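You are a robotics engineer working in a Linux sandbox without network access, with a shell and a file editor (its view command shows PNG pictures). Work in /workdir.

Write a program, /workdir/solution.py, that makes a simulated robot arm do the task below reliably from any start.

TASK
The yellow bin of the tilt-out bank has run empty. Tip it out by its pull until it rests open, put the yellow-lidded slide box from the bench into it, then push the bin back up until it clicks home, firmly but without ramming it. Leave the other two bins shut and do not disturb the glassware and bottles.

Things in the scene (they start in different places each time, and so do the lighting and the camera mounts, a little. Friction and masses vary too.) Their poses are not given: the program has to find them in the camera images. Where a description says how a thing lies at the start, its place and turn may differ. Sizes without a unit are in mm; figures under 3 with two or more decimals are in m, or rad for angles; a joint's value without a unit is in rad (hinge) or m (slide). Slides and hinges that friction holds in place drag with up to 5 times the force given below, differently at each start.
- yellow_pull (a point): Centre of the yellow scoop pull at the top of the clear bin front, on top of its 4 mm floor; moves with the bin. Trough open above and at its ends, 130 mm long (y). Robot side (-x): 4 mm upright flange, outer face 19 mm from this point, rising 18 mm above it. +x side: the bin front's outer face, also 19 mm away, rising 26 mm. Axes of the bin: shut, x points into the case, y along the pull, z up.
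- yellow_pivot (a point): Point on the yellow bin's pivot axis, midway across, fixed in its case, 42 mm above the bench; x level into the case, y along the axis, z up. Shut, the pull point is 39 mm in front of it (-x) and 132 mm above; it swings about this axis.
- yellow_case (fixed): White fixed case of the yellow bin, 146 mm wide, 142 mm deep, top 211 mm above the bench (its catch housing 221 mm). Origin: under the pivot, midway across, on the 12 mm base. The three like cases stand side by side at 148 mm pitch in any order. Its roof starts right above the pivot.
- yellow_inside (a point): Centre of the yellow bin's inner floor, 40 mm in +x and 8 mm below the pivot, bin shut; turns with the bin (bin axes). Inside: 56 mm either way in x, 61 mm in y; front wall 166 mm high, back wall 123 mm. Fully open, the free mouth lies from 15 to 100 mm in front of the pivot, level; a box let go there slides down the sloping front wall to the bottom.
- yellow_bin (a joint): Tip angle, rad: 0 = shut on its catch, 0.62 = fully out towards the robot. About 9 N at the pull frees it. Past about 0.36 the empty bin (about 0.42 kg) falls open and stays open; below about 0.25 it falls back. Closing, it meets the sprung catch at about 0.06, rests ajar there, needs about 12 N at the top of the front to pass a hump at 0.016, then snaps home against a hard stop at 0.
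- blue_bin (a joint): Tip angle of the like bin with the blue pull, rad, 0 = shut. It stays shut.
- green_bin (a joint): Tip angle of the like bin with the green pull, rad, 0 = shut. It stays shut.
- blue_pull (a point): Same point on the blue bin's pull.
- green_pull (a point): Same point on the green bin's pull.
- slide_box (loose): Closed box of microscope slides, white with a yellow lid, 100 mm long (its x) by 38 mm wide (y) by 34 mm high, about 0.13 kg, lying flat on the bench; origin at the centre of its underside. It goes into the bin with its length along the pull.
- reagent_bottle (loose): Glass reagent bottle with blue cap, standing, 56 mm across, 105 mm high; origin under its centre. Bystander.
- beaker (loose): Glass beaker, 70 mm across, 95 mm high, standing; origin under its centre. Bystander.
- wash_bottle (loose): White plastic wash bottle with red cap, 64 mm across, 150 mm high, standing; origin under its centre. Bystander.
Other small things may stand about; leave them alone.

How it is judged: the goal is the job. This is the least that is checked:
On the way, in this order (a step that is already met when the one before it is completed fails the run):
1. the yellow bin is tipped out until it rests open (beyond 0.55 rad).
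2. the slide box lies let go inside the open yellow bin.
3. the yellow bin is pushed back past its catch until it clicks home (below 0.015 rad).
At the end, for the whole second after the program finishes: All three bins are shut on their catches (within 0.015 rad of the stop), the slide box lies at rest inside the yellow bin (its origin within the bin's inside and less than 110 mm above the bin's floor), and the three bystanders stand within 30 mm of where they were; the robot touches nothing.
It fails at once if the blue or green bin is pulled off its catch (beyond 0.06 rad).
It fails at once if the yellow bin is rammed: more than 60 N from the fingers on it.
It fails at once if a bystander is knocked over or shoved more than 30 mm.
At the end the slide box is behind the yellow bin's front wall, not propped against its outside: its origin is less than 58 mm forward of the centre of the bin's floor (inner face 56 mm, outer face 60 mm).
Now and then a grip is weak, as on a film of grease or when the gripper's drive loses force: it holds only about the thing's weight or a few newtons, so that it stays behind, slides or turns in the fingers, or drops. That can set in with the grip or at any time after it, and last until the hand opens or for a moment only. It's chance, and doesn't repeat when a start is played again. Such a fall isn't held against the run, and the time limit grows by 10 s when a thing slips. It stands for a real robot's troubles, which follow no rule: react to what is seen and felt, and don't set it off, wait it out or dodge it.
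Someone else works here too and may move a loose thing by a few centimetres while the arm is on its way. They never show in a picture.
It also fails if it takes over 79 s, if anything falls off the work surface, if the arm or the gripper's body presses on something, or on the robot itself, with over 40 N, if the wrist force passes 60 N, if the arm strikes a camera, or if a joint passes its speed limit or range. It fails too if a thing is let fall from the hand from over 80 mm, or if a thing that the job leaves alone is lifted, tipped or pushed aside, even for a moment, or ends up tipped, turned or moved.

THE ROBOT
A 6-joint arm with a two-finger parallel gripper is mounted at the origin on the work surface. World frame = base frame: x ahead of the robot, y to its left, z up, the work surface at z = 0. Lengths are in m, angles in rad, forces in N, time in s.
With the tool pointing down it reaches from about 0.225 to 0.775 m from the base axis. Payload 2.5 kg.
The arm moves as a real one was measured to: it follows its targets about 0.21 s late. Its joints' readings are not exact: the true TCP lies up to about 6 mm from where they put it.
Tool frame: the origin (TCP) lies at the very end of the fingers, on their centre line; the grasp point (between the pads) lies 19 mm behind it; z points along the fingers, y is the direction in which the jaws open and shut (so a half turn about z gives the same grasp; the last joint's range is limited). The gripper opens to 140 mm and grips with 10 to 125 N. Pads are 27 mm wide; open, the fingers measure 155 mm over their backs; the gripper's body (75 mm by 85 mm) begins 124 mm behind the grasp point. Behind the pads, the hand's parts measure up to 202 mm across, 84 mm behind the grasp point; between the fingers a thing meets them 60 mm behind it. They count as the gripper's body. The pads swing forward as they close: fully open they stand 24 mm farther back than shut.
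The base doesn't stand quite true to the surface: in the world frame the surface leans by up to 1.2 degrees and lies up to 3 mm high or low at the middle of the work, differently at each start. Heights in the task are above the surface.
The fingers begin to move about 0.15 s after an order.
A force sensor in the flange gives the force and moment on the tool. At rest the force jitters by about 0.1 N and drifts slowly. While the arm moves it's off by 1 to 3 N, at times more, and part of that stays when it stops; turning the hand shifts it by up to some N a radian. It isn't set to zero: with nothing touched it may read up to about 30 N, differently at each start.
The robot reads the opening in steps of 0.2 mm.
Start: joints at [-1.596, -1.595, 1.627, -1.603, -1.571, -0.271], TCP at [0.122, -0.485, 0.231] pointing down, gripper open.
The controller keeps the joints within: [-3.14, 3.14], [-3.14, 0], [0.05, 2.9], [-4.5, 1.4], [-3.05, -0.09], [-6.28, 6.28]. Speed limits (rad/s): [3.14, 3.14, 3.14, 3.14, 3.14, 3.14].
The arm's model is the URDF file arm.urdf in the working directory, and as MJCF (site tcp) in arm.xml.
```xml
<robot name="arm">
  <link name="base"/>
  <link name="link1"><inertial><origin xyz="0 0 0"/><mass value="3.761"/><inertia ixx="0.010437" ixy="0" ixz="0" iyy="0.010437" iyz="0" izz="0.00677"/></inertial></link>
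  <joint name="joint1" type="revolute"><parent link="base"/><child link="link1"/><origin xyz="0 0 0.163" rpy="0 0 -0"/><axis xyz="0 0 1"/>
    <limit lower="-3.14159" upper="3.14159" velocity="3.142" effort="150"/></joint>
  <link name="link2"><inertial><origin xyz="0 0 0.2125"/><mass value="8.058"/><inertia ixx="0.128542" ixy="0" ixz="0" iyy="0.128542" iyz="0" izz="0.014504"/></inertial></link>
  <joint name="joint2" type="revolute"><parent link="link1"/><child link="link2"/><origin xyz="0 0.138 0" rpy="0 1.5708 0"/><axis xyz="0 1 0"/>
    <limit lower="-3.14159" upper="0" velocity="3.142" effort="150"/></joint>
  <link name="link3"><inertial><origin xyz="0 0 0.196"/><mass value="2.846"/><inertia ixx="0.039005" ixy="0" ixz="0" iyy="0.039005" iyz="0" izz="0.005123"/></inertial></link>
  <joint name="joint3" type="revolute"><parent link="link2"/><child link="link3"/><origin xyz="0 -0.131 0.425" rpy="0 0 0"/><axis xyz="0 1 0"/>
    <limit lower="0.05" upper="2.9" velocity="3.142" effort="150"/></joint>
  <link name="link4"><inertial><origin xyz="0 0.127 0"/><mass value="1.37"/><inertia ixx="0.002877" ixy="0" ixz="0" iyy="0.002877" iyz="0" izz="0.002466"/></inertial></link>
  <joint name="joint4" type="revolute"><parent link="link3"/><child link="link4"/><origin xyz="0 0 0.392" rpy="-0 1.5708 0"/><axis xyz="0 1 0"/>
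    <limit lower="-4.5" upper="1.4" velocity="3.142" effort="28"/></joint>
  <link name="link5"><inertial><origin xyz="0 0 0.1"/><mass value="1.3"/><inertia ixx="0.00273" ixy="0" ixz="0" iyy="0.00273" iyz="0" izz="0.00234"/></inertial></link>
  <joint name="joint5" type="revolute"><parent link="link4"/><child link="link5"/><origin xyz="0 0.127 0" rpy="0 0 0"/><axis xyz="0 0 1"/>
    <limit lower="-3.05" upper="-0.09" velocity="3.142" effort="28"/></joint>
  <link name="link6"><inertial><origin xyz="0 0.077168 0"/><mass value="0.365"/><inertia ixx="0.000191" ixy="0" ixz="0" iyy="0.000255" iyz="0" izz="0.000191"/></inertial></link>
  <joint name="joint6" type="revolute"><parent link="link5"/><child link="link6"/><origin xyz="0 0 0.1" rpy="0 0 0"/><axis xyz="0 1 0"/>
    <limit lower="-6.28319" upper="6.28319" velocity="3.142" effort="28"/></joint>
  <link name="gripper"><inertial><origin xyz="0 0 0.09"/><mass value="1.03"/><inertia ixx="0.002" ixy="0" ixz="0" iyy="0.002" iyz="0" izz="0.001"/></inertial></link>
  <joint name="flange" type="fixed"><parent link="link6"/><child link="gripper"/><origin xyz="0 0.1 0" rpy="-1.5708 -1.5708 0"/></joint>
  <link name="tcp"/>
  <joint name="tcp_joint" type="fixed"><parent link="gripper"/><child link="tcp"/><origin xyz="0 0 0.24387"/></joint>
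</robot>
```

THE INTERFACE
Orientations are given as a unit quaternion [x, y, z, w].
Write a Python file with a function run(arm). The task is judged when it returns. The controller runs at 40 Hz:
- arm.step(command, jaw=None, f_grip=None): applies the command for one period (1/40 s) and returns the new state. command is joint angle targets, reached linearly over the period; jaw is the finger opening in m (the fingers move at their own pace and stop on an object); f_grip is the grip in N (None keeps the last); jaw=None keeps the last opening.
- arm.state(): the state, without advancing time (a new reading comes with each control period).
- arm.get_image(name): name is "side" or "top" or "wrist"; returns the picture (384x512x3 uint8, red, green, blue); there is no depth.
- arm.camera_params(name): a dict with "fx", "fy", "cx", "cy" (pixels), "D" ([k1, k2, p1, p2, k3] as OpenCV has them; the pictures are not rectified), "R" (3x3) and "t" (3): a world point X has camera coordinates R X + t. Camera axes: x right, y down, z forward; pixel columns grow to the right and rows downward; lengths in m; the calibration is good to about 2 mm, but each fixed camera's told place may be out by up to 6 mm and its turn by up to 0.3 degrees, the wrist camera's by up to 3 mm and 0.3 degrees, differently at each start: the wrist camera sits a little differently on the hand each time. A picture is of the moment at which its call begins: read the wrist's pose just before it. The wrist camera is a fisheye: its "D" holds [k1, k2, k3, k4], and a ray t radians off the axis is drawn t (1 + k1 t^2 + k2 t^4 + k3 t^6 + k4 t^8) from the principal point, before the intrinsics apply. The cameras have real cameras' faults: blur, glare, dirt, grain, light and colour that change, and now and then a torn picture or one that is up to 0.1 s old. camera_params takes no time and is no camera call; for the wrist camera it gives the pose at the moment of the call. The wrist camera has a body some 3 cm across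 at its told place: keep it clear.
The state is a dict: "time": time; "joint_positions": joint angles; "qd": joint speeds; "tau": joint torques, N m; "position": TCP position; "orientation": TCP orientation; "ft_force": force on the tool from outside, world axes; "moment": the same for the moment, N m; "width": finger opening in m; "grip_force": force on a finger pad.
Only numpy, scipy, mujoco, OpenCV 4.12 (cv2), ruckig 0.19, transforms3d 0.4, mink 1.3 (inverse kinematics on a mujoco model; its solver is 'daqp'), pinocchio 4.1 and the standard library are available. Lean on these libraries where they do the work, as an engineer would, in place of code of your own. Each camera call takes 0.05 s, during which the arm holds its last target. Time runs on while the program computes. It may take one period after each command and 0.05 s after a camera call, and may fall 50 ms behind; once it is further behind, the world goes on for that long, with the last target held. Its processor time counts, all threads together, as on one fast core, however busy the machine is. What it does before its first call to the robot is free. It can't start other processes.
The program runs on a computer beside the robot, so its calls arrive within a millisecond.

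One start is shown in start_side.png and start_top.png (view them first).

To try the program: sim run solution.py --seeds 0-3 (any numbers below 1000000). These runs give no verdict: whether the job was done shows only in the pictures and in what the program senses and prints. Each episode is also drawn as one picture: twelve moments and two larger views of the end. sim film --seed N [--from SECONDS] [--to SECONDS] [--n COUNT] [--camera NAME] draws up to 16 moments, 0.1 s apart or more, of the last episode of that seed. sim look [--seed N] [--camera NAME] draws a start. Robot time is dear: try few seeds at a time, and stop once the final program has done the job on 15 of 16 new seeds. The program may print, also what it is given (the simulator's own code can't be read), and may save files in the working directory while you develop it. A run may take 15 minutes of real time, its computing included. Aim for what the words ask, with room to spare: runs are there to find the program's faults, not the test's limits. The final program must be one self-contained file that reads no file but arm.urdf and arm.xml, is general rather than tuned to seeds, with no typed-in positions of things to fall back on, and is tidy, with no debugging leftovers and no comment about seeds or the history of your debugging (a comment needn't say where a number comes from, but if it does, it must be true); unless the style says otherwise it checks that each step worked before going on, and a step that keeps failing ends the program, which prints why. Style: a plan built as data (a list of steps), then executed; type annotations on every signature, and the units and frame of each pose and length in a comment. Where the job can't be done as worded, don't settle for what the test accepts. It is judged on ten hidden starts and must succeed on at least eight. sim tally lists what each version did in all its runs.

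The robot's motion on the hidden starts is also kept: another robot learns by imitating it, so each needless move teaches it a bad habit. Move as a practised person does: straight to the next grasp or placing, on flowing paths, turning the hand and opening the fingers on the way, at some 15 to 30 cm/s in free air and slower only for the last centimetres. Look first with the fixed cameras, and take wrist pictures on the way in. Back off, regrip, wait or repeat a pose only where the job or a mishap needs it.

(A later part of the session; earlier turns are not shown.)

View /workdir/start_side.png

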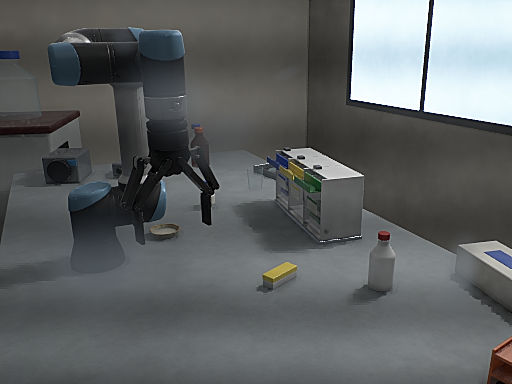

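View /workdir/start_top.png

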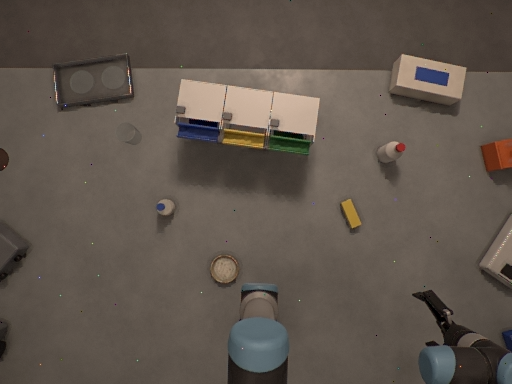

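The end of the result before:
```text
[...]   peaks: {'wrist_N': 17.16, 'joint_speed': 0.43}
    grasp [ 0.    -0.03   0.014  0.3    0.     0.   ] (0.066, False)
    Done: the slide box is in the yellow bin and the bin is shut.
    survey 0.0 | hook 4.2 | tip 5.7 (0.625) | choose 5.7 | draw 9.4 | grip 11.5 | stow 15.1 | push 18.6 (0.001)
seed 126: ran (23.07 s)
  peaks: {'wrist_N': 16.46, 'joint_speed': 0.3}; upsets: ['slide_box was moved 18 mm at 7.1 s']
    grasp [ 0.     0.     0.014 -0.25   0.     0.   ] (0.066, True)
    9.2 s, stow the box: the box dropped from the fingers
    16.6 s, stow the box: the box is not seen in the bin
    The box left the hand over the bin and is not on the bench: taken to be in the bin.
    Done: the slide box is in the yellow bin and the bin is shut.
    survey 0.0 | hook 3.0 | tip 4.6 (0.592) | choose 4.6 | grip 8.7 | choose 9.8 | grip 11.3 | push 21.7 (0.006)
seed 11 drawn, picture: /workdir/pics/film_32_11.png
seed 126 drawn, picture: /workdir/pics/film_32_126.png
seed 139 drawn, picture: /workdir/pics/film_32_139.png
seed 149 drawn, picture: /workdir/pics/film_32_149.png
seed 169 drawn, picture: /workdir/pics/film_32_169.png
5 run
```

```bash
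cd /workdir; python dev/show.py 11 6.7 7.4 1; python dev/show.py 149 7.45 7.9 1; python dev/show.py 169 8.5 9.1 1; python dev/show.py 169 15.9 16.6 1;  python dev/show.py 126 15.6 18.6 0; cp dev/z.png dev/z1.png;  python dev/show.py 169 14 26.5 0
```

View /workdir/dev/z1.png

View /workdir/dev/z.png

```text
6.700 draw  [-162.3   -7.   -17.6] [0. 0. 0.] 125.9 0.0
6.725 draw  [-161.6   -6.8  -20.1] [0.6 0.4 0.7] 125.9 0.0
6.750 draw  [-160.9   -6.7  -22.5] [-0.4  0.2  1.9] 125.9 0.0
6.775 draw  [-160.2   -6.6  -24.8] [0.2 0.3 0.8] 125.9 0.0
6.800 draw  [-159.6   -6.5  -27.1] [ 0.2 -0.2 -0.1] 125.9 0.0
6.825 draw  [-159.    -6.3  -29.2] [0.5 0.7 0.6] 125.9 0.0
6.850 draw  [-158.5   -6.2  -31.1] [-0.   0.2  0.7] 125.9 0.0
6.875 draw  [-158.1   -6.1  -32.8] [-0.   0.4  0.8] 125.9 0.0
6.900 draw  [-157.6   -6.   -34.2] [ 0.7 -0.8  1.2] 125.9 0.0
6.925 draw  [-157.3   -5.9  -35.5] [ 0.9 -0.7  1.4] 125.9 0.0
6.950 draw  [-157.    -5.9  -36.5] [0.5 0.  0.7] 125.9 0.0
6.975 draw  [-156.8   -5.8  -37.4] [ 0.6 -0.1  1.1] 125.9 0.0
7.000 draw  [-156.6   -5.8  -38.1] [0.3 0.1 1. ] 125.9 0.0
7.025 draw  [-156.4   -5.7  -38.6] [-0.3 -0.2  1.1] 125.9 0.0
7.050 draw  [-156.3   -5.7  -39.1] [-0.3  0.1  1. ] 122.0 0.0
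7.075 draw  [-156.2   -5.7  -39.4] [0.1 0.1 0.9] 116.1 0.0
7.100 draw  [-156.1   -5.7  -39.7] [-0.3 -0.6  1.1] 109.8 0.0
7.125 draw  [-156.    -5.7  -39.9] [-0.7  0.6  1.6] 103.7 1.3
7.150 draw  [-155.8   -5.7  -40. ] [-13.8   6.3  44.8] 98.3 42.7
7.175 draw  [-155.2   -6.   -39.5] [-2.7  0.  14.6] 97.8 53.6
7.200 draw  [-155.1   -6.   -39.5] [-3.5  0.4 18.7] 97.8 53.9
7.225 draw  [-155.    -6.   -39.5] [-4.   0.5 19.3] 97.8 54.1
7.250 draw  [-154.9   -6.   -39.5] [-3.9  1.2 19.7] 97.8 54.0
7.275 draw  [-154.9   -6.   -39.5] [-3.8  1.  18. ] 97.8 54.0
7.300 draw  [-154.8   -6.   -39.5] [-3.3  0.8 15.9] 97.8 53.7
7.325 draw  [-154.8   -6.   -39.5] [-2.5  0.6 13.2] 97.8 53.5
7.350 draw  [-154.8   -6.   -39.4] [-1.6  0.8 11.3] 97.8 53.4
7.375 draw  [-155.1   -6.   -39.6] [-0.6 -0.   0.2] 102.0 0.0
7.400 draw  [-155.2   -6.   -39.8] [-0.9  0.1  1.2] 107.6 0.0
7.450 grip  [-132.3  101.2  -25.8] [0. 0. 0.] 65.9 0.0
7.475 grip  [-132.3  101.   -26.5] [-0.2  0.1  0.1] 65.9 0.0
7.500 grip  [-132.3  100.8  -27.2] [-0.3 -0.   0.4] 65.9 0.0
7.525 grip  [-132.3  100.7  -27.7] [-0.4 -0.4  0.6] 62.0 0.0
7.550 grip  [-132.3  100.6  -28. ] [-0.3 -0.3  0.2] 56.1 0.0
7.575 grip  [-132.2  100.5  -28.3] [-0.2 -0.2  0.1] 49.8 0.0
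7.600 grip  [-132.2  100.4  -28.6] [-0.6  0.2  0.2] 43.7 0.0
7.625 grip  [-132.2  100.3  -28.8] [-6.7  2.5 14.1] 37.6 8.6
7.650 grip  [-131.8  100.4  -28.5] [-2.6  2.6 13.5] 35.6 52.3
7.675 stow  [-131.7  100.4  -28.6] [-3.5  2.8 14.6] 35.6 52.1
7.700 stow  [-131.7  100.4  -28.6] [-4.5  2.9 16.5] 35.6 52.3
7.725 stow  [-131.7  100.4  -28.6] [-5.3  2.8 17.2] 35.6 52.4
7.750 stow  [-131.7  100.4  -28.6] [-5.   2.3 15.4] 35.6 52.3
7.775 stow  [-131.7  100.4  -28.5] [-4.   1.9 12.8] 35.6 52.1
7.800 stow  [-131.7  100.4  -28.5] [-3.4  1.6 11.2] 35.6 51.9
7.825 stow  [-131.7  100.4  -28.5] [-3.   1.4  9.4] 35.6 51.8
7.850 stow  [-131.8  100.4  -28.6] [-0.6  0.2 -0.2] 39.8 0.0
7.875 stow  [-131.8  100.4  -28.7] [-0.4  0.3  0.1] 45.6 0.0
7.900 stow  [-131.9  100.4  -28.7] [-1.   0.2  0.5] 51.7 0.0
8.508 draw  [-126.3  101.3  -26.4] [0. 0. 0.] 125.9 0.0
8.533 draw  [-125.7  100.9  -28.5] [ 0.5 -1.1  0.1] 125.9 0.0
8.558 draw  [-125.2  100.6  -30.3] [ 1.  -0.8  0. ] 125.9 0.0
8.583 draw  [-124.8  100.3  -31.8] [ 0.5 -0.6  0.5] 125.9 0.0
8.608 draw  [-124.4  100.1  -33.2] [ 0.3 -1.1  0.2] 125.9 0.0
8.633 draw  [-124.1   99.8  -34.3] [ 0.4 -0.7 -0.3] 125.9 0.0
8.658 draw  [-123.9   99.7  -35.3] [ 0.5 -0.4 -0.2] 125.9 0.0
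8.683 draw  [-123.6   99.5  -36. ] [-0.2 -1.1 -0.6] 125.9 0.0
8.708 draw  [-123.4   99.4  -36.6] [ 0.5 -1.2 -0.2] 125.9 0.0
8.733 draw  [-123.3   99.4  -37.1] [ 0.7 -1.  -0.4] 122.0 0.0
8.758 draw  [-123.2   99.3  -37.5] [ 0.8 -0.9 -0.4] 116.1 0.0
8.783 draw  [-123.1   99.2  -37.9] [ 0.6 -1.1 -0.4] 109.8 0.0
8.808 draw  [-123.    99.2  -38.1] [ 0.6 -0.7 -0.2] 103.7 0.0
8.833 draw  [-122.7   99.2  -38.1] [-9.7 -0.8 36.2] 98.3 43.0
8.858 draw  [-122.    99.2  -37.6] [-1.3  0.3 11.9] 97.8 55.0
8.883 draw  [-122.    99.1  -37.6] [-1.9  0.3 13.9] 97.8 55.1
8.908 draw  [-121.9   99.1  -37.7] [-1.7 -0.4 14.1] 97.8 55.1
8.933 draw  [-121.8   99.1  -37.6] [-1.5 -0.1 14.7] 97.8 55.1
8.958 draw  [-121.8   99.1  -37.6] [-1.7 -0.4 13.3] 97.8 55.1
8.983 draw  [-121.8   99.1  -37.6] [ 0.4 -0.6  9.7] 97.8 54.7
9.008 draw  [-121.8   99.1  -37.5] [ 1.4 -1.   6.8] 97.8 54.4
9.033 draw  [-121.8   99.1  -37.5] [ 1.6 -0.8  5.5] 97.8 54.4
9.058 draw  [-121.8   99.1  -37.5] [ 1.1 -0.8  5.3] 97.8 54.3
9.083 draw  [-121.8   99.1  -37.5] [ 1.1 -1.1  4.5] 97.8 54.3
15.908 draw  [-117.6  123.5  -31. ] [0. 0. 0.] 37.8 4.4
15.933 draw  [-117.6  124.1  -29.9] [-0.7 -0.3  0. ] 37.8 3.9
15.958 draw  [-117.5  125.1  -28.9] [-0.6 -0.5 -0.7] 37.8 3.7
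15.983 draw  [-117.4  126.3  -27.9] [-1.6 -0.2 -0.8] 37.8 3.6
16.008 draw  [-117.4  128.   -27. ] [-0.9 -0.9 -0.8] 37.8 3.6
16.033 draw  [-117.3  129.9  -26.3] [-0.6 -0.6 -0.3] 37.8 3.5
16.058 draw  [-117.3  132.2  -25.7] [-0.5  0.   0.1] 37.8 3.5
16.083 draw  [-117.3  134.7  -25.1] [ 0.  -0.2 -0.1] 37.8 3.4
16.108 draw  [-117.2  137.2  -24.6] [ 1.4  4.2 -0.8] 35.1 52.7
16.133 draw  [-117.1  140.3  -24.2] [-1.1  1.5 -2.2] 35.1 52.6
16.158 draw  [-117.2  143.5  -24. ] [-1.6  0.4 -1.7] 35.1 52.6
16.183 draw  [-117.2  146.7  -24. ] [-1.5  0.7 -1.6] 35.1 52.6
16.208 draw  [-117.3  150.   -23.8] [-1.6  0.  -1.3] 35.1 52.6
16.233 draw  [-117.3  153.4  -23.7] [-1.4 -0.4 -1.4] 35.1 52.6
16.258 draw  [-117.2  156.8  -23.6] [-1.2  0.4 -1.7] 35.1 52.6
16.283 draw  [-117.2  160.1  -23.6] [-1.4 -0.1 -2.1] 35.1 52.6
16.308 draw  [-117.2  163.2  -23.7] [-0.8  1.4 -1.8] 35.1 52.6
16.333 draw  [-117.2  166.2  -23.9] [-0.4  1.3 -1.9] 35.1 52.6
16.358 draw  [-117.2  168.9  -24.1] [-1.1  1.1 -1.2] 35.1 52.6
16.383 draw  [-117.2  171.4  -24.4] [-0.5  1.8 -1.8] 35.1 52.6
16.408 draw  [-117.2  173.2  -24.7] [-1.9 -1.7 14.8] 35.1 53.9
16.433 draw  [-116.9  174.8  -24.8] [-2.2 -3.8 24.2] 35.1 54.7
16.458 draw  [-116.6  176.1  -24.9] [-1.8 -4.7 31.6] 35.1 55.3
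16.483 draw  [-116.3  176.8  -24.9] [-2.2 -3.7 29.7] 35.1 55.2
16.508 draw  [-116.2  177.   -24.8] [-2.2 -3.8 25. ] 35.1 54.7
16.533 draw  [-116.2  176.8  -24.8] [-0.7 -1.1 20.5] 35.1 54.5
16.558 draw  [-116.2  176.7  -24.7] [ 0.6  1.7 16.2] 35.1 54.1
16.583 draw  [-116.4  176.4  -24.9] [-0.7  0.7  0.1] 39.3 0.0
```

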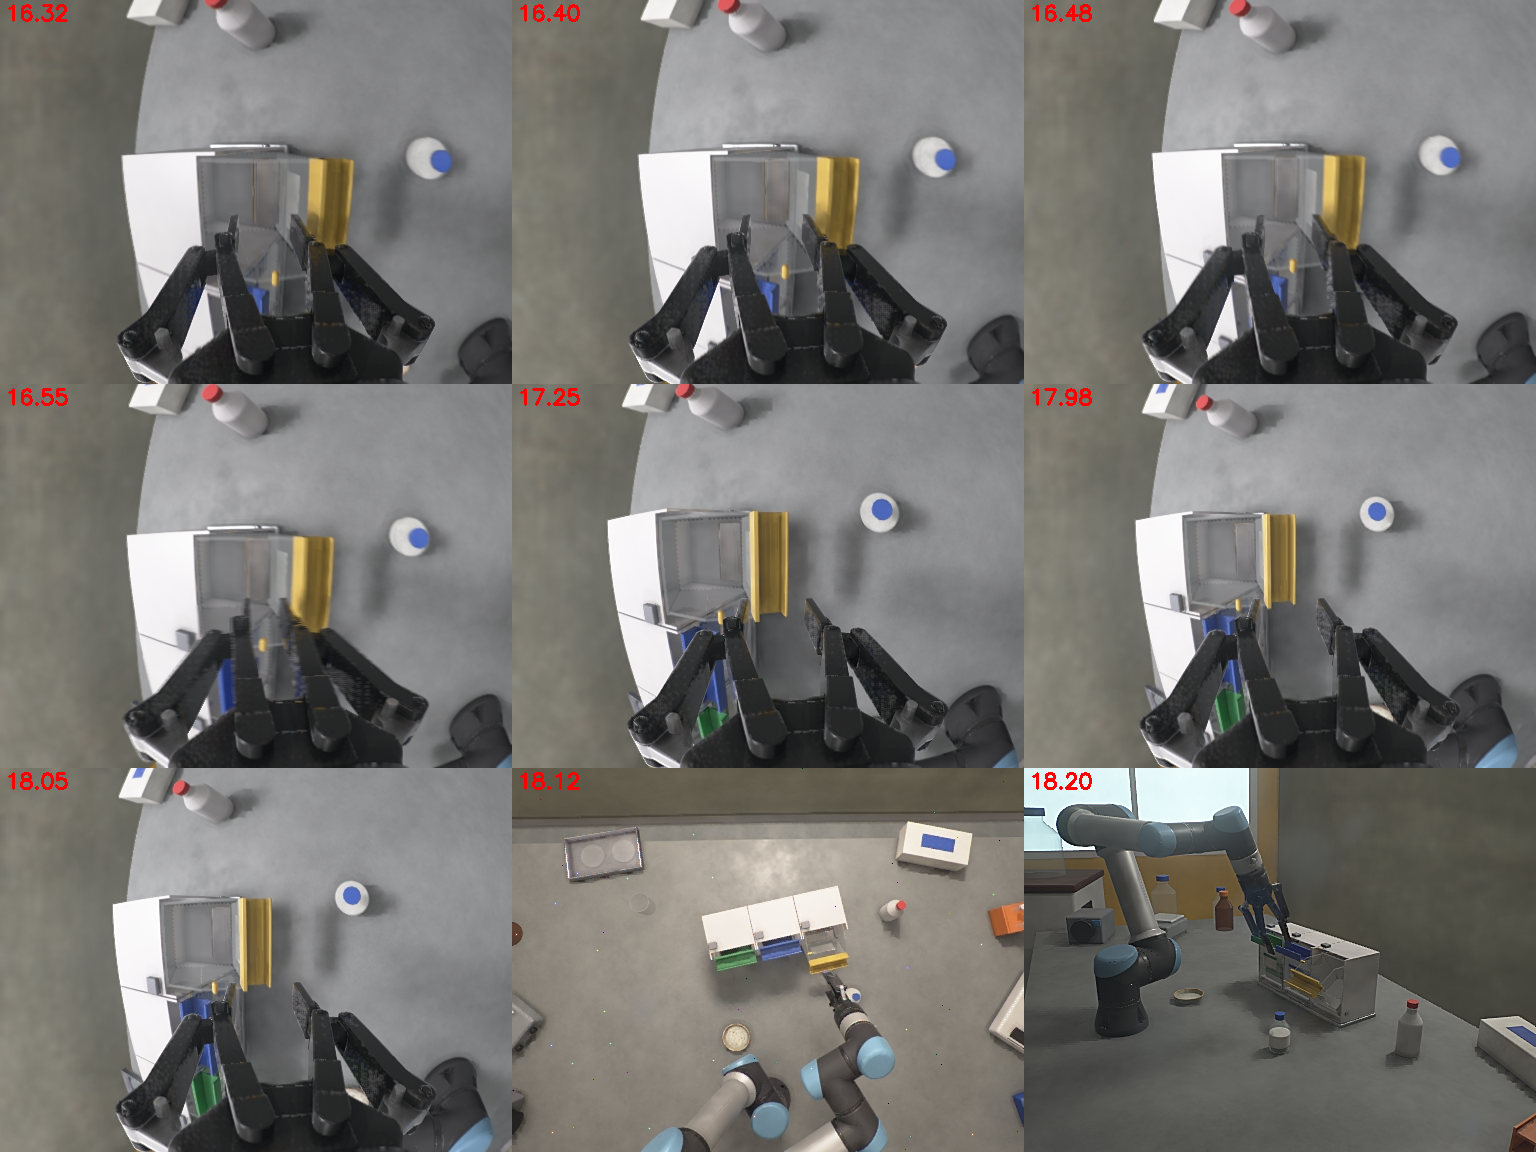

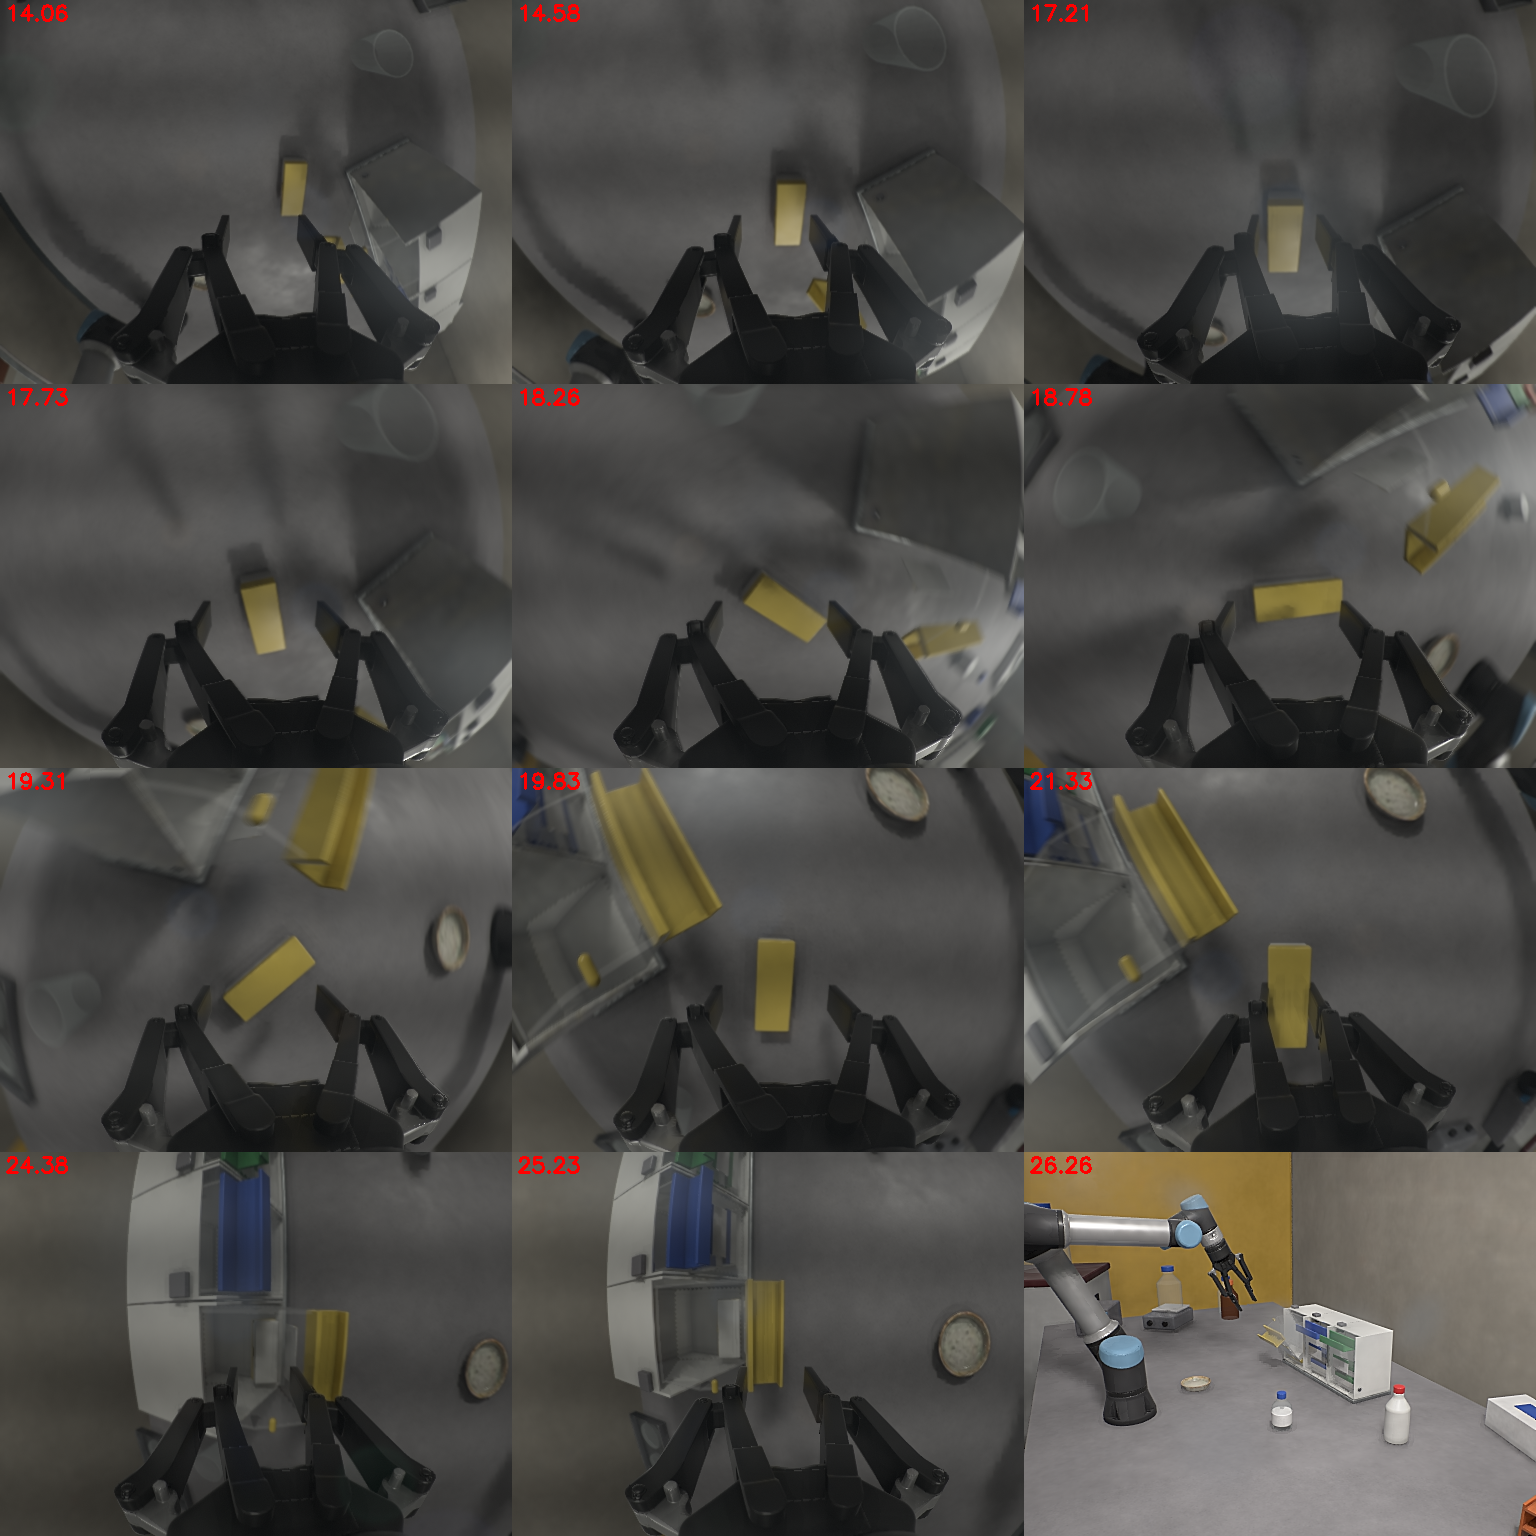

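```bash
cd /workdir; cat > dev/rel.py <<'E'
import mujoco,numpy as np
def trial(lean,mw,mp,op,gap,h):
    n=np.array([np.cos(lean),np.sin(lean)]);a=np.array([np.sin(lean),-np.cos(lean)]);c=np.array([-.105,.119])
    at=c@a+.061;nt=c@n+.061*np.tan(.62-lean)+gap+.0075+op/2;tip=at*a+nt*n
    x=f'''<mujoco><compiler angle="radian"/><option timestep="0.001" cone="elliptic"/><default><geom solref="0.006 1"/></default><worldbody>
<body euler="0 -0.62 0"><geom type="box" pos="-.026 0 .07" size=".01 .1 .09" friction="{mw}"/><geom type="box" pos=".04 0 -.018" size=".07 .1 .01" friction="{mw}"/></body>
<body pos="{tip[0]} 0 {tip[1]}" euler="0 {-lean} 0">
<body pos="-.0227 0 .033" gravcomp="1"><joint type="slide" axis="-1 0 0" armature="1000"/><geom type="box" size=".00375 .0135 .033" friction="{mp}"/></body>
<body pos=".0227 0 .033" gravcomp="1"><joint type="slide" axis="1 0 0" armature="1000"/><geom type="box" size=".00375 .0135 .033" friction="{mp}"/></body></body>
<body pos="{(tip-a*(.017-h))[0]} 0 {(tip-a*(.017-h))[1]}" euler="0 {-lean} 0"><freejoint/><geom type="box" size=".019 .05 .017" mass=".13" friction="0.1"/></body></worldbody></mujoco>'''
    m=mujoco.MjModel.from_xml_string(x);d=mujoco.MjData(m);z0=d.qpos[4]
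    for i in range(900):
        d.qvel[:2]=.12 if d.qpos[0]<(op-.038)/2 else 0;mujoco.mj_step(m,d)
    if d.qpos[4]>.04:return 'S',z0
    return str(round((2*np.arctan2(d.qpos[7],d.qpos[5])+.62)/1.571)),z0
for h in(.012,.018):
 for op,gap in((.046,.006),(.051,.007),(.058,.005),(.066,.005)):
  for lean in(.3,.45,.55,.62,.7,.8):
    print(h,op,lean,' '.join(''.join(trial(lean,mw,mp,op,gap,h)[0] for mw in(.2,.3,.4,.5,.6,.8,1)) for mp in(.8,1.2,1.7)),round(trial(lean,.5,1,op,gap,h)[1],3))
E
python dev/rel.py
```

```text
0.012 0.046 0.3 1111111 1111111 1111111 0.082
0.012 0.046 0.45 1111122 1111122 1111122 0.089
0.012 0.046 0.55 1111122 1111122 1111122 0.093
0.012 0.046 0.62 1111122 1111122 1111122 0.095
0.012 0.046 0.7 1111122 1111122 1111122 0.097
0.012 0.046 0.8 1111222 1111222 1111222 0.098
0.012 0.051 0.3 0111111 0111111 0111111 0.083
0.012 0.051 0.45 1111122 1111122 1111122 0.091
0.012 0.051 0.55 1111122 1111122 1111122 0.094
0.012 0.051 0.62 1111122 1111122 1111122 0.097
0.012 0.051 0.7 1111122 1111122 1111122 0.099
0.012 0.051 0.8 1111122 1111122 1111122 0.101
0.012 0.058 0.3 0001111 0001111 0001111 0.084
0.012 0.058 0.45 1111111 1111111 1111111 0.091
0.012 0.058 0.55 1111122 1111122 1111122 0.095
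0.012 0.058 0.62 1111122 1111222 1111122 0.098
0.012 0.058 0.7 1111222 1111222 1111122 0.1
0.012 0.058 0.8 1111222 1111222 1111222 0.102
0.012 0.066 0.3 0000111 0000111 0000111 0.085
0.012 0.066 0.45 1111111 1111111 1111111 0.093
0.012 0.066 0.55 1111122 1111222 1111122 0.097
0.012 0.066 0.62 1111222 1111122 1111122 0.1
0.012 0.066 0.7 1111222 1111222 1111122 0.102
0.012 0.066 0.8 1111222 1111222 1111222 0.105
0.018 0.046 0.3 1111111 1111111 1111111 0.077
0.018 0.046 0.45 1111111 1111111 1111111 0.084
0.018 0.046 0.55 1111122 1111122 1111122 0.087
0.018 0.046 0.62 1111122 1111122 1111122 0.09
0.018 0.046 0.7 1111122 1111122 1111122 0.092
0.018 0.046 0.8 1111222 1111222 1111122 0.094
0.018 0.051 0.3 0001111 0001111 0001111 0.078
0.018 0.051 0.45 1111111 1111111 1111111 0.085
0.018 0.051 0.55 1111111 1111111 1111111 0.089
0.018 0.051 0.62 1111111 1111122 1111122 0.092
0.018 0.051 0.7 1111122 1111122 1111122 0.094
0.018 0.051 0.8 1111222 1111222 1111122 0.097
0.018 0.058 0.3 0001111 0001111 0001111 0.078
0.018 0.058 0.45 0111111 0011111 0011111 0.086
0.018 0.058 0.55 0111111 1111111 1111111 0.09
0.018 0.058 0.62 1111111 1111111 1111122 0.093
0.018 0.058 0.7 1111111 1111122 1111122 0.095
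0.018 0.058 0.8 1111122 1111122 1111122 0.098
0.018 0.066 0.3 0000111 0000111 0000111 0.079
0.018 0.066 0.45 0111111 0111111 0111111 0.088
0.018 0.066 0.55 1111111 1111111 1111111 0.092
0.018 0.066 0.62 1111111 1111111 1111122 0.095
0.018 0.066 0.7 1111111 1111222 1111122 0.098
0.018 0.066 0.8 1111222 1111222 1111222 0.1
```

```bash
cd /workdir; PYTHONPATH=dev python - <<'E'
from ed import Ed
with Ed() as e:
    e.rep('RELEASE = pose(x=-0.032, z=0.086, ry=-LEAN)','RELEASE = pose(x=-0.037, z=0.090, ry=-0.32)')
    e.rep('OVER_MOUTH = RELEASE @ pose(z=0.125)','OVER_MOUTH = RELEASE @ pose(x=-0.005, z=0.12)')
    e.rep('GRIP_FORCE = 50.0','GRIP_FORCE = 25.0');e.rep('GRASP_HEIGHT = 0.012','GRASP_HEIGHT = 0.013')
    e.span('    def guarded','                self.path = Path(self.hand())','''    def guarded(self, motion: Iterator[None], limit: float = 15.0, after: float = 0.0) -> Iterator[None]:
        """Pass a motion on; after a time (s), stop with a Mishap if the force jumps by limit (N)."""
        start = self.state["time"] + after
        for _ in motion:
            if self.state["time"] < start:
                self.forces = self.forces[-1:]
            elif np.linalg.norm(self.force() - np.median(self.forces[:10], axis=0)) > limit:
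''')
    e.rep('self.forces = self.forces[-1:]','self.forces = self.forces[-1:] * len(self.forces)')
    e.rep('''    def holding(self, motion: Iterator[None]) -> Iterator[None]:
        """Pass a motion on, but stop with a Mishap if the box leaves the fingers."""''','''    def holding(self, motion: Iterator[None], after: float = 0.0) -> Iterator[None]:
        """Guard a motion after a time (s), and stop with a Mishap if the box leaves the fingers."""''')
    e.rep('self.robot.guarded(motion, 12.0):','self.robot.guarded(motion, 12.0, after):')
    e.rep('self.holding(robot.flowing(route)):','self.holding(robot.flowing(route), LIFT_OFF):')
    e.rep('''robot.play(robot.guarded(robot.arriving(
            [Waypoint(hand, speed, 0.25) for hand, speed in zip(hands, (0.08, 0.15, 0.05))])))''','''route = [Waypoint(hand, speed, 0.25) for hand, speed in zip(hands, (0.08, 0.15, 0.03))]
        robot.play(self.holding(robot.arriving(route), LIFT_OFF))''')
    e.rep('SEATED_FORCE = 7','LIFT_OFF = 0.4  # s until the lift has undone the push with which the closing fingers load the bench\nSEATED_FORCE = 7')
    e.span('    across, endways =','def outline_points','''    options = [grasp(0.0, 0.0, 0.0, 0.10, True)]
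    options += [grasp(turn, lean, 0.0, 0.066, True) for turn in (0, np.pi) for lean in (0, 0.25, -0.25)]
    for lean in (0.0, 0.3, -0.3, 0.6, -0.6):
        options += [grasp(0.0, lean, along, 0.066, False) for along in (0.03, -0.03)]
        options += [grasp(turn, lean, 0.0, 0.126, False) for turn in (np.pi / 2, -np.pi / 2)]
    return options + [grasp(np.pi, lean, 0.03, 0.066, False) for lean in (0.3, 0.6)]


''')
    e.rep('(0.25, ["wrist", "wrist", "top", "side"])','(0.23, ["wrist", "wrist", "top", "side"])')
E
python dev/go.py 11,149,169,126,167,135
```

```text
seed 11: ran (20.15 s)
  peaks: {'wrist_N': 18.49, 'joint_speed': 0.39}
    grasp [ 0.     0.     0.015  0.    -0.3   -1.571] (0.126, False)
    Done: the slide box is in the yellow bin and the bin is shut.
    survey 0.0 | hook 2.8 | tip 4.3 (0.613) | choose 4.3 | draw 9.2 | grip 11.4 | stow 15.1 | push 18.8 (-0.002)
seed 149: ran (16.4 s, 0.05 s of it while the program computed)
  peaks: {'wrist_N': 18.44, 'joint_speed': 0.29}; upsets: ['slide_box was moved 23 mm at 4.1 s']
    grasp [ 0.     0.     0.015 -0.25   0.     0.   ] (0.066, True)
    Done: the slide box is in the yellow bin and the bin is shut.
    survey 0.0 | hook 3.8 | tip 5.3 (0.606) | choose 5.3 | grip 7.7 | stow 11.5 | push 15.1 (0.001)
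seed 169: ran (21.47 s)
  peaks: {'wrist_N': 17.82, 'joint_speed': 0.59}; upsets: ['slide_box was moved 21 mm at 3.8 s']
    grasp [ 0.     0.     0.015  0.    -0.3   -1.571] (0.126, False)
    Done: the slide box is in the yellow bin and the bin is shut.
    survey 0.0 | hook 4.0 | tip 5.5 (0.629) | choose 5.5 | draw 10.5 | grip 12.8 | stow 16.6 | push 20.1 (0.002)
seed 126: ran (18.3 s)
  peaks: {'wrist_N': 15.5, 'joint_speed': 0.28}; upsets: ['slide_box was moved 18 mm at 6.8 s']
    Done: the slide box is in the yellow bin and the bin is shut.
    survey 0.0 | hook 3.0 | tip 4.5 (0.585) | choose 4.5 | grip 8.4 | stow 13.4 | push 16.9 (0.001)
seed 167: ran (20.92 s)
  peaks: {'wrist_N': 17.51, 'joint_speed': 0.47}; upsets: ['slide_box was moved 17 mm at 10.6 s']
    5.1 s, tip the bin open: the yellow bin was last seen at 0.49 rad
    grasp [0.    0.    0.015 0.25  0.    0.   ] (0.066, True)
    Done: the slide box is in the yellow bin and the bin is shut.
    survey 0.0 | hook 3.3 | hook 7.0 | tip 9.7 (0.603) | choose 9.7 | grip 12.1 | stow 16.0 | push 19.6 (-0.002)
seed 135: ran (17.55 s)
  peaks: {'wrist_N': 17.39, 'joint_speed': 0.59}
    Done: the slide box is in the yellow bin and the bin is shut.
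    survey 0.0 | hook 3.6 | tip 5.2 (0.592) | choose 5.2 | grip 8.3 | stow 12.7 | push 16.2 (0.001)
seed 11 drawn, picture: /workdir/pics/film_38_11.png
seed 126 drawn, picture: /workdir/pics/film_38_126.png
seed 135 drawn, picture: /workdir/pics/film_38_135.png
seed 149 drawn, picture: /workdir/pics/film_38_149.png
seed 167 drawn, picture: /workdir/pics/film_38_167.png
seed 169 drawn, picture: /workdir/pics/film_38_169.png
6 run
```

```bash
cd /workdir; python dev/show.py 167 3.2 5.6 3; cat > dev/t5.py <<'E'
exec(open('dev/t4.py').read().split("if __name__")[0])
np.set_printoptions(precision=3)
for k in sys.argv[1:]:
    log,pics,info=pickle.load(open(f'dev/rec/s{k}.pkl','rb'));B=info[1][2]
    t=np.array([l[3]['time'] for l in log]);P=np.array([l[3]['position'] for l in log]);v=np.linalg.norm(np.diff(P,axis=0),axis=1)/np.diff(t);qd=np.array([l[3]['qd'] for l in log])
    print(k,'vmax',v.max().round(2),t[v.argmax()],'qd',abs(qd).max(0))
    for n,im,p,s,tag in pics:
        if tag[:3]=='tip':
            v,h=V(im,p,s);f,su=max((fit_outline(v,B@pose(ry=-g),pull_shape('yellow'),(0,.002,.002,0,.06,.01)) for g in(.48,.62)),key=lambda a:a[1]);print('  ',s['time'],np.arcsin(f[2,0]).round(3),round(su,2),to_local(B,h[:3,3]))
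E
python dev/t5.py 167 126 135 169
```

View /workdir/dev/z.png

```text
3.225 hook  [-37.7  32.7 171.2] [0. 0. 0.] 0.0 0.0
3.300 hook  [-37.7  32.9 165.1] [0.1 0.1 0.9] 0.0 0.0
3.425 tip t [-37.7  33.2 156. ] [-0.2  0.5  0.3] 0.0 0.0
3.500 tip t [-37.8  33.3 151.1] [0.5 0.4 1.2] 0.0 0.0
3.575 tip t [-38.1  33.4 146.7] [0.5 0.7 1.1] 0.0 0.0
3.650 tip t [-39.2  33.4 143.8] [1.1 0.5 0.7] 0.0 0.0
3.725 tip t [-41.2  33.4 142.4] [ 1.1  1.  -0.6] 0.0 0.0
3.800 tip t [-43.7  33.4 141.6] [ 0.6  1.2 -0.3] 0.0 0.0
3.875 tip t [-46.6  33.4 141. ] [0.4 0.3 0.7] 0.0 0.0
3.950 tip t [-48.8  33.3 140.5] [ 12.3   0.6 -11.2] -0.0 5.8
4.025 tip t [-53.3  33.3 139.4] [0.2 0.4 0.3] -0.0 0.0
4.100 tip t [-58.2  33.2 137.9] [0.6 0.5 0.9] -0.0 0.0
4.175 tip t [-64.3  33.2 135.3] [0.4 0.9 0.8] -0.0 0.0
4.250 tip t [-71.   33.1 131.9] [1.4 0.7 1.3] -0.0 0.2
4.325 tip t [-78.2  33.1 127.7] [ 0.7  1.3 -0.6] -0.0 0.4
4.400 tip t [-85.5  33.  123.1] [0.4 0.8 0.7] -0.0 0.3
4.475 tip t [-92.9  33.  118.3] [1.  0.  0.1] -0.0 0.3
4.550 tip t [-100.1   33.   113.8] [-0.3  0.4  0.7] -0.0 0.1
4.625 tip t [-106.6   32.9  110. ] [ 0.4 -1.1 -0.2] -0.0 0.0
4.700 tip t [-112.4   32.9  107.5] [ 0.3  0.7 -0.8] -0.0 0.0
4.775 tip t [-117.2   32.9  108.1] [ 0.2  0.1 -0.5] -0.0 0.0
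4.850 tip t [-120.5   32.9  113.3] [ 0.9  0.8 -0.9] -0.0 0.0
5.075 tip t [-125.8   32.8  145.3] [-0.4  0.4  1.9] -0.0 0.0
5.200 tip t [-127.6   32.7  162.8] [-0.1  0.7 -0. ] -0.0 0.0
5.275 tip t [-128.4   32.8  169.9] [-0.2  0.4  1.5] -0.0 0.0
5.350 tip t [-129.    32.8  175.1] [-0.2  0.4  0. ] -0.0 0.0
5.425 tip t [-129.3   32.8  180.2] [-0.1  0.9 -0.2] -0.0 0.0
5.500 tip t [-129.4   32.8  186. ] [-0.   0.7  0.6] -0.0 0.0
5.575 tip t [-129.5   32.8  191.5] [0.  0.7 0.2] -0.0 0.0
167 vmax 0.28 2.025 qd [0.828 0.948 1.406 1.4   0.44  0.785]
   4.85 0.481 0.88 [-0.121  0.032  0.11 ]
   4.925 0.484 0.87 [-0.123  0.032  0.119]
   5.0 0.484 0.87 [-0.125  0.032  0.13 ]
   5.075 0.494 0.87 [-0.126  0.032  0.142]
   5.625 0.629 0.91 [-0.13   0.032  0.191]
   5.7 0.623 0.91 [-0.13   0.032  0.194]
   9.65 0.551 0.85 [-0.121  0.031  0.107]
   9.725 0.601 0.9 [-0.124  0.031  0.117]
126 vmax 0.28 10.825 qd [0.693 0.518 0.817 0.705 0.499 0.841]
   4.55 0.546 1.0 [-0.121  0.032  0.111]
135 vmax 0.28 2.675 qd [0.695 0.6   0.936 0.834 0.27  1.793]
   5.15 0.56 1.0 [-0.121  0.032  0.109]
169 vmax 0.28 3.05 qd [0.741 0.54  0.969 1.003 0.225 1.77 ]
   5.525 0.633 1.0 [-0.121  0.032  0.109]
```

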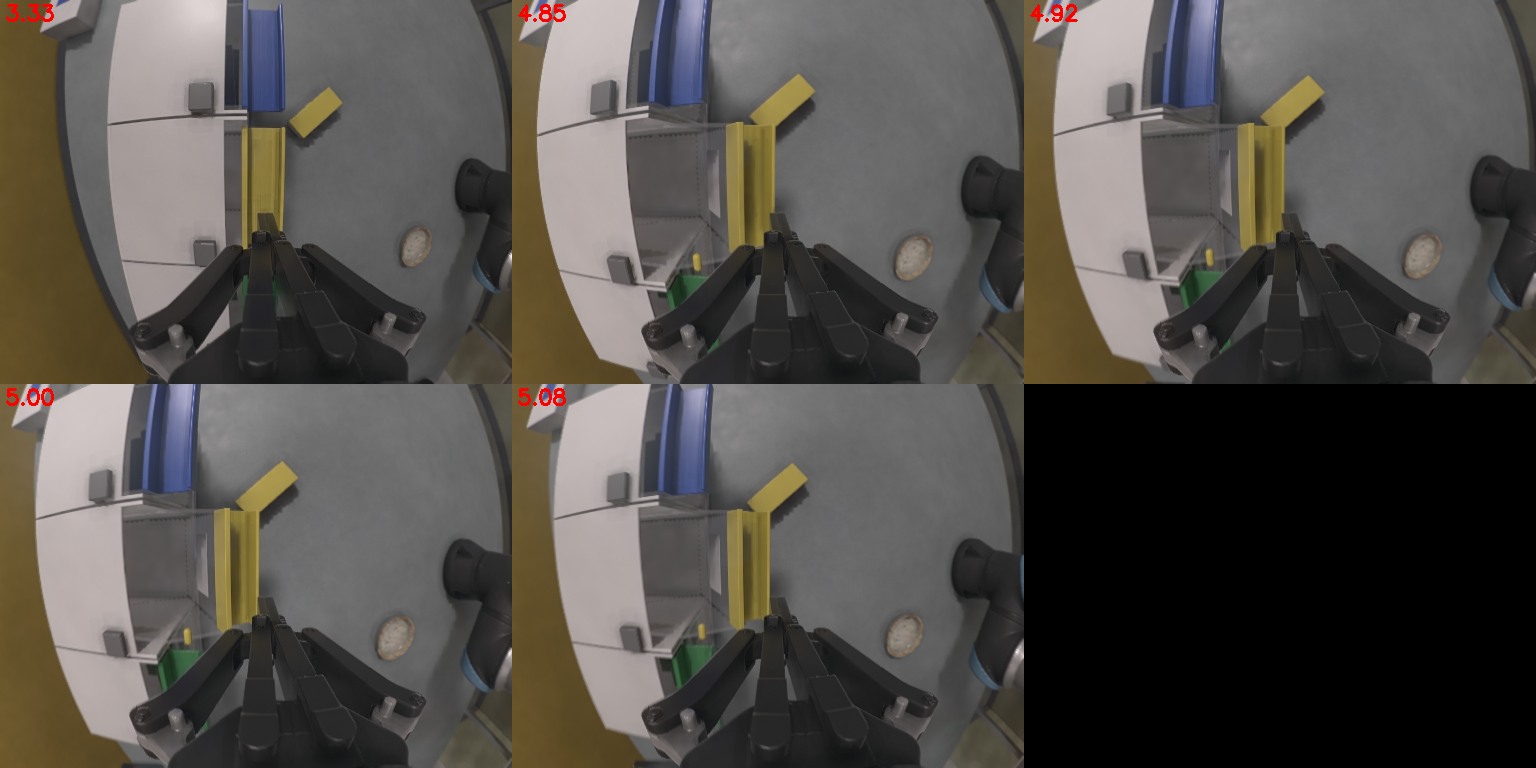

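```bash
cd /workdir; PYTHONPATH=dev python - <<'E'
from ed import Ed
with Ed() as e:
    e.span('OFF_CATCH =','# For pushing','''# Off the catch, along the trough's arc and out of it; each place with the speed towards it, m/s.
SWING_OPEN = (((-0.058, 0.135), 0.045), ((-0.076, 0.125), 0.12), ((-0.095, 0.111), 0.12),
              ((-0.110, 0.098), 0.1), ((-0.121, 0.089), 0.05), ((-0.122, 0.097), 0.06),
              ((-0.130, 0.175), 0.18))
''')
    e.span('        route = [self.at_pull(OFF_CATCH','    def choose_grasp','''        fingers_x = to_local(self.bank.frame, robot.path.goal[:3])[0]
        route = [self.at_pull(place, speed) for place, speed in SWING_OPEN if place[0] < fingers_x]
        for _ in robot.guarded(robot.flowing([*route[:-1], route[-1]._replace(ease=0.3)]), 30.0):
            if robot.path.run_left() < 5 * PERIOD:
                break
        self.expect_tip(RESTS_OPEN, BIN_OPEN + 0.07)
        self.tip = BIN_OPEN

''')
    e.rep('CATCH = 0.06 ','RESTS_OPEN = 0.55  # rad, tip angle beyond which the bin counts as open\nCATCH = 0.06 ')
    e.rep('BIN_OPEN)] * 3)','BIN_OPEN)] * 6)')
    e.rep('''        robot.jaw = 0.0
        route = [self.at_pull(ABOVE_FRONT''','''        robot.jaw = 0.0
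        self.expect_tip(self.tip - 0.1, self.tip + 0.1)
        route = [self.at_pull(ABOVE_FRONT''')
    e.rep('''        robot.play(robot.guarded(robot.waiting(0.15)))
        robot.jaw = 0.0
''','''        robot.play(robot.guarded(robot.waiting(0.15)))
''')
    e.rep('''Job.lift, "hook the pull"),''','''Job.lift, "hook the pull", lambda job: job.tip < RESTS_OPEN),''')
    e.rep('''Job.review_bin, "hook the pull"),''','''Job.review_bin, "hook the pull", lambda job: job.tip < RESTS_OPEN),''')
E
python dev/go.py 167,3-10 | grep -v drawn; python dev/t5.py 167 3 4 5 6 7 8 9 10
cat > dev/ends.py <<'E'
import sys,pickle,numpy as np,cv2
I=[]
for k in sys.argv[1:]:
    log,pics,info=pickle.load(open(f'dev/rec/s{k}.pkl','rb'))
    a=([p for p in pics if p[4][:4]=='push'] or pics[-1:])
    im=np.hstack([a[0][1][100:300,160:390],a[-1][1][80:280,160:330]])[...,::-1].astype(float);im=np.clip(im*110/im.mean(),0,255).astype(np.uint8).copy();cv2.putText(im,k,(5,20),0,.7,(0,0,255),2);I.append(im)
while len(I)%4:I.append(I[0]*0)
cv2.imwrite('dev/z.png',np.vstack([np.hstack(I[i:i+4]) for i in range(0,len(I),4)]))
E
python dev/ends.py 167 3 4 5 6 7 8 9 10 11 149 169 126 135
```

View /workdir/dev/z.png

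```text
seed 167: ran (17.92 s)
  peaks: {'wrist_N': 18.63, 'joint_speed': 0.31}; upsets: ['slide_box was moved 17 mm at 6.3 s']
    grasp [0.    0.    0.013 0.    0.    0.   ] (0.066, True)
    6.5 s, grip the box: the box has moved out of reach of this grasp
    grasp [0.    0.    0.015 0.25  0.    0.   ] (0.066, True)
    Done: the slide box is in the yellow bin and the bin is shut.
    survey 0.0 | hook 3.3 | tip 5.1 (0.620) | choose 5.1 | choose 7.1 | grip 9.0 | stow 12.9 | push 16.6 (0.001)
seed 3: ran (18.52 s)
  peaks: {'wrist_N': 15.73, 'joint_speed': 0.3}; upsets: ['slide_box was moved 25 mm at 6.9 s']
    Done: the slide box is in the yellow bin and the bin is shut.
    survey 0.0 | hook 3.9 | tip 5.6 (0.620) | choose 5.6 | grip 9.2 | stow 13.6 | push 17.2 (0.000)
seed 4: ran (19.27 s)
  peaks: {'wrist_N': 17.77, 'joint_speed': 0.31}
    12.8 s, stow the box: the box is not seen in the bin
    The box left the hand over the bin and is not on the bench: taken to be in the bin.
    Done: the slide box is in the yellow bin and the bin is shut.
    survey 0.0 | hook 3.5 | tip 5.2 (0.620) | choose 5.2 | grip 8.4 | push 17.9 (-0.001)
seed 5: ran (17.35 s, 0.05 s of it while the program computed)
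  peaks: {'wrist_N': 20.28, 'joint_speed': 0.31}
    Done: the slide box is in the yellow bin and the bin is shut.
    survey 0.0 | hook 3.6 | tip 5.4 (0.620) | choose 5.4 | grip 8.2 | stow 12.3 | push 16.0 (0.000)
seed 6: ran (16.9 s, 0.05 s of it while the program computed)
  peaks: {'wrist_N': 17.54, 'joint_speed': 0.28}
    Done: the slide box is in the yellow bin and the bin is shut.
    survey 0.0 | hook 3.8 | tip 5.5 (0.620) | choose 5.5 | grip 8.0 | stow 11.8 | push 15.6 (0.001)
seed 7: ran (17.85 s, 0.05 s of it while the program computed)
  peaks: {'wrist_N': 17.69, 'joint_speed': 0.32}
    Done: the slide box is in the yellow bin and the bin is shut.
    survey 0.0 | hook 3.6 | tip 5.5 (0.620) | choose 5.5 | grip 8.5 | stow 12.9 | push 16.5 (0.002)
seed 8: ran (17.97 s)
  peaks: {'wrist_N': 18.0, 'joint_speed': 0.37}; upsets: ['slide_box was moved 16 mm at 6.9 s']
    Done: the slide box is in the yellow bin and the bin is shut.
    survey 0.0 | hook 3.5 | tip 5.3 (0.620) | choose 5.3 | grip 8.8 | stow 13.0 | push 16.6 (0.001)
seed 9: ran (18.62 s, 0.05 s of it while the program computed)
  peaks: {'wrist_N': 17.89, 'joint_speed': 0.31}; upsets: ['slide_box was moved 22 mm at 7.3 s']
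    Done: the slide box is in the yellow bin and the bin is shut.
    survey 0.0 | hook 3.8 | tip 5.5 (0.620) | choose 5.5 | grip 8.9 | stow 13.5 | push 17.3 (0.002)
seed 10: ran (18.2 s)
  peaks: {'wrist_N': 15.6, 'joint_speed': 0.31}
    Done: the slide box is in the yellow bin and the bin is shut.
    survey 0.0 | hook 3.1 | tip 4.9 (0.620) | choose 4.9 | grip 8.5 | stow 13.3 | push 16.9 (0.001)
9 run
167 vmax 0.28 2.025 qd [0.619 0.62  0.969 0.927 0.624 0.898]
   5.125 0.629 0.9 [-0.122  0.032  0.105]
3 vmax 0.28 2.9 qd [0.737 0.556 0.924 0.941 0.122 0.806]
   5.625 0.617 1.0 [-0.122  0.032  0.103]
4 vmax 0.28 2.5 qd [0.658 0.568 0.969 0.971 0.141 0.809]
   5.225 0.637 0.98 [-0.122  0.032  0.103]
5 vmax 0.28 2.325 qd [0.655 0.566 0.961 0.96  0.151 0.784]
   5.4 0.622 1.0 [-0.122  0.032  0.103]
6 vmax 0.28 2.775 qd [0.738 0.579 0.893 0.886 0.111 0.844]
   5.5 0.629 1.0 [-0.122  0.032  0.103]
7 vmax 0.28 2.7 qd [0.713 0.568 0.897 0.901 0.133 0.978]
   5.45 0.622 1.0 [-0.122  0.032  0.103]
8 vmax 0.28 2.6 qd [0.626 0.569 1.    0.93  0.295 1.116]
   5.35 0.63 1.0 [-0.122  0.032  0.104]
9 vmax 0.28 10.65 qd [0.684 0.594 0.964 0.909 0.204 0.725]
   5.55 0.642 0.96 [-0.122  0.032  0.103]
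10 vmax 0.28 2.125 qd [0.618 0.592 0.963 0.879 0.279 0.786]
   4.875 0.635 1.0 [-0.122  0.032  0.104]
```

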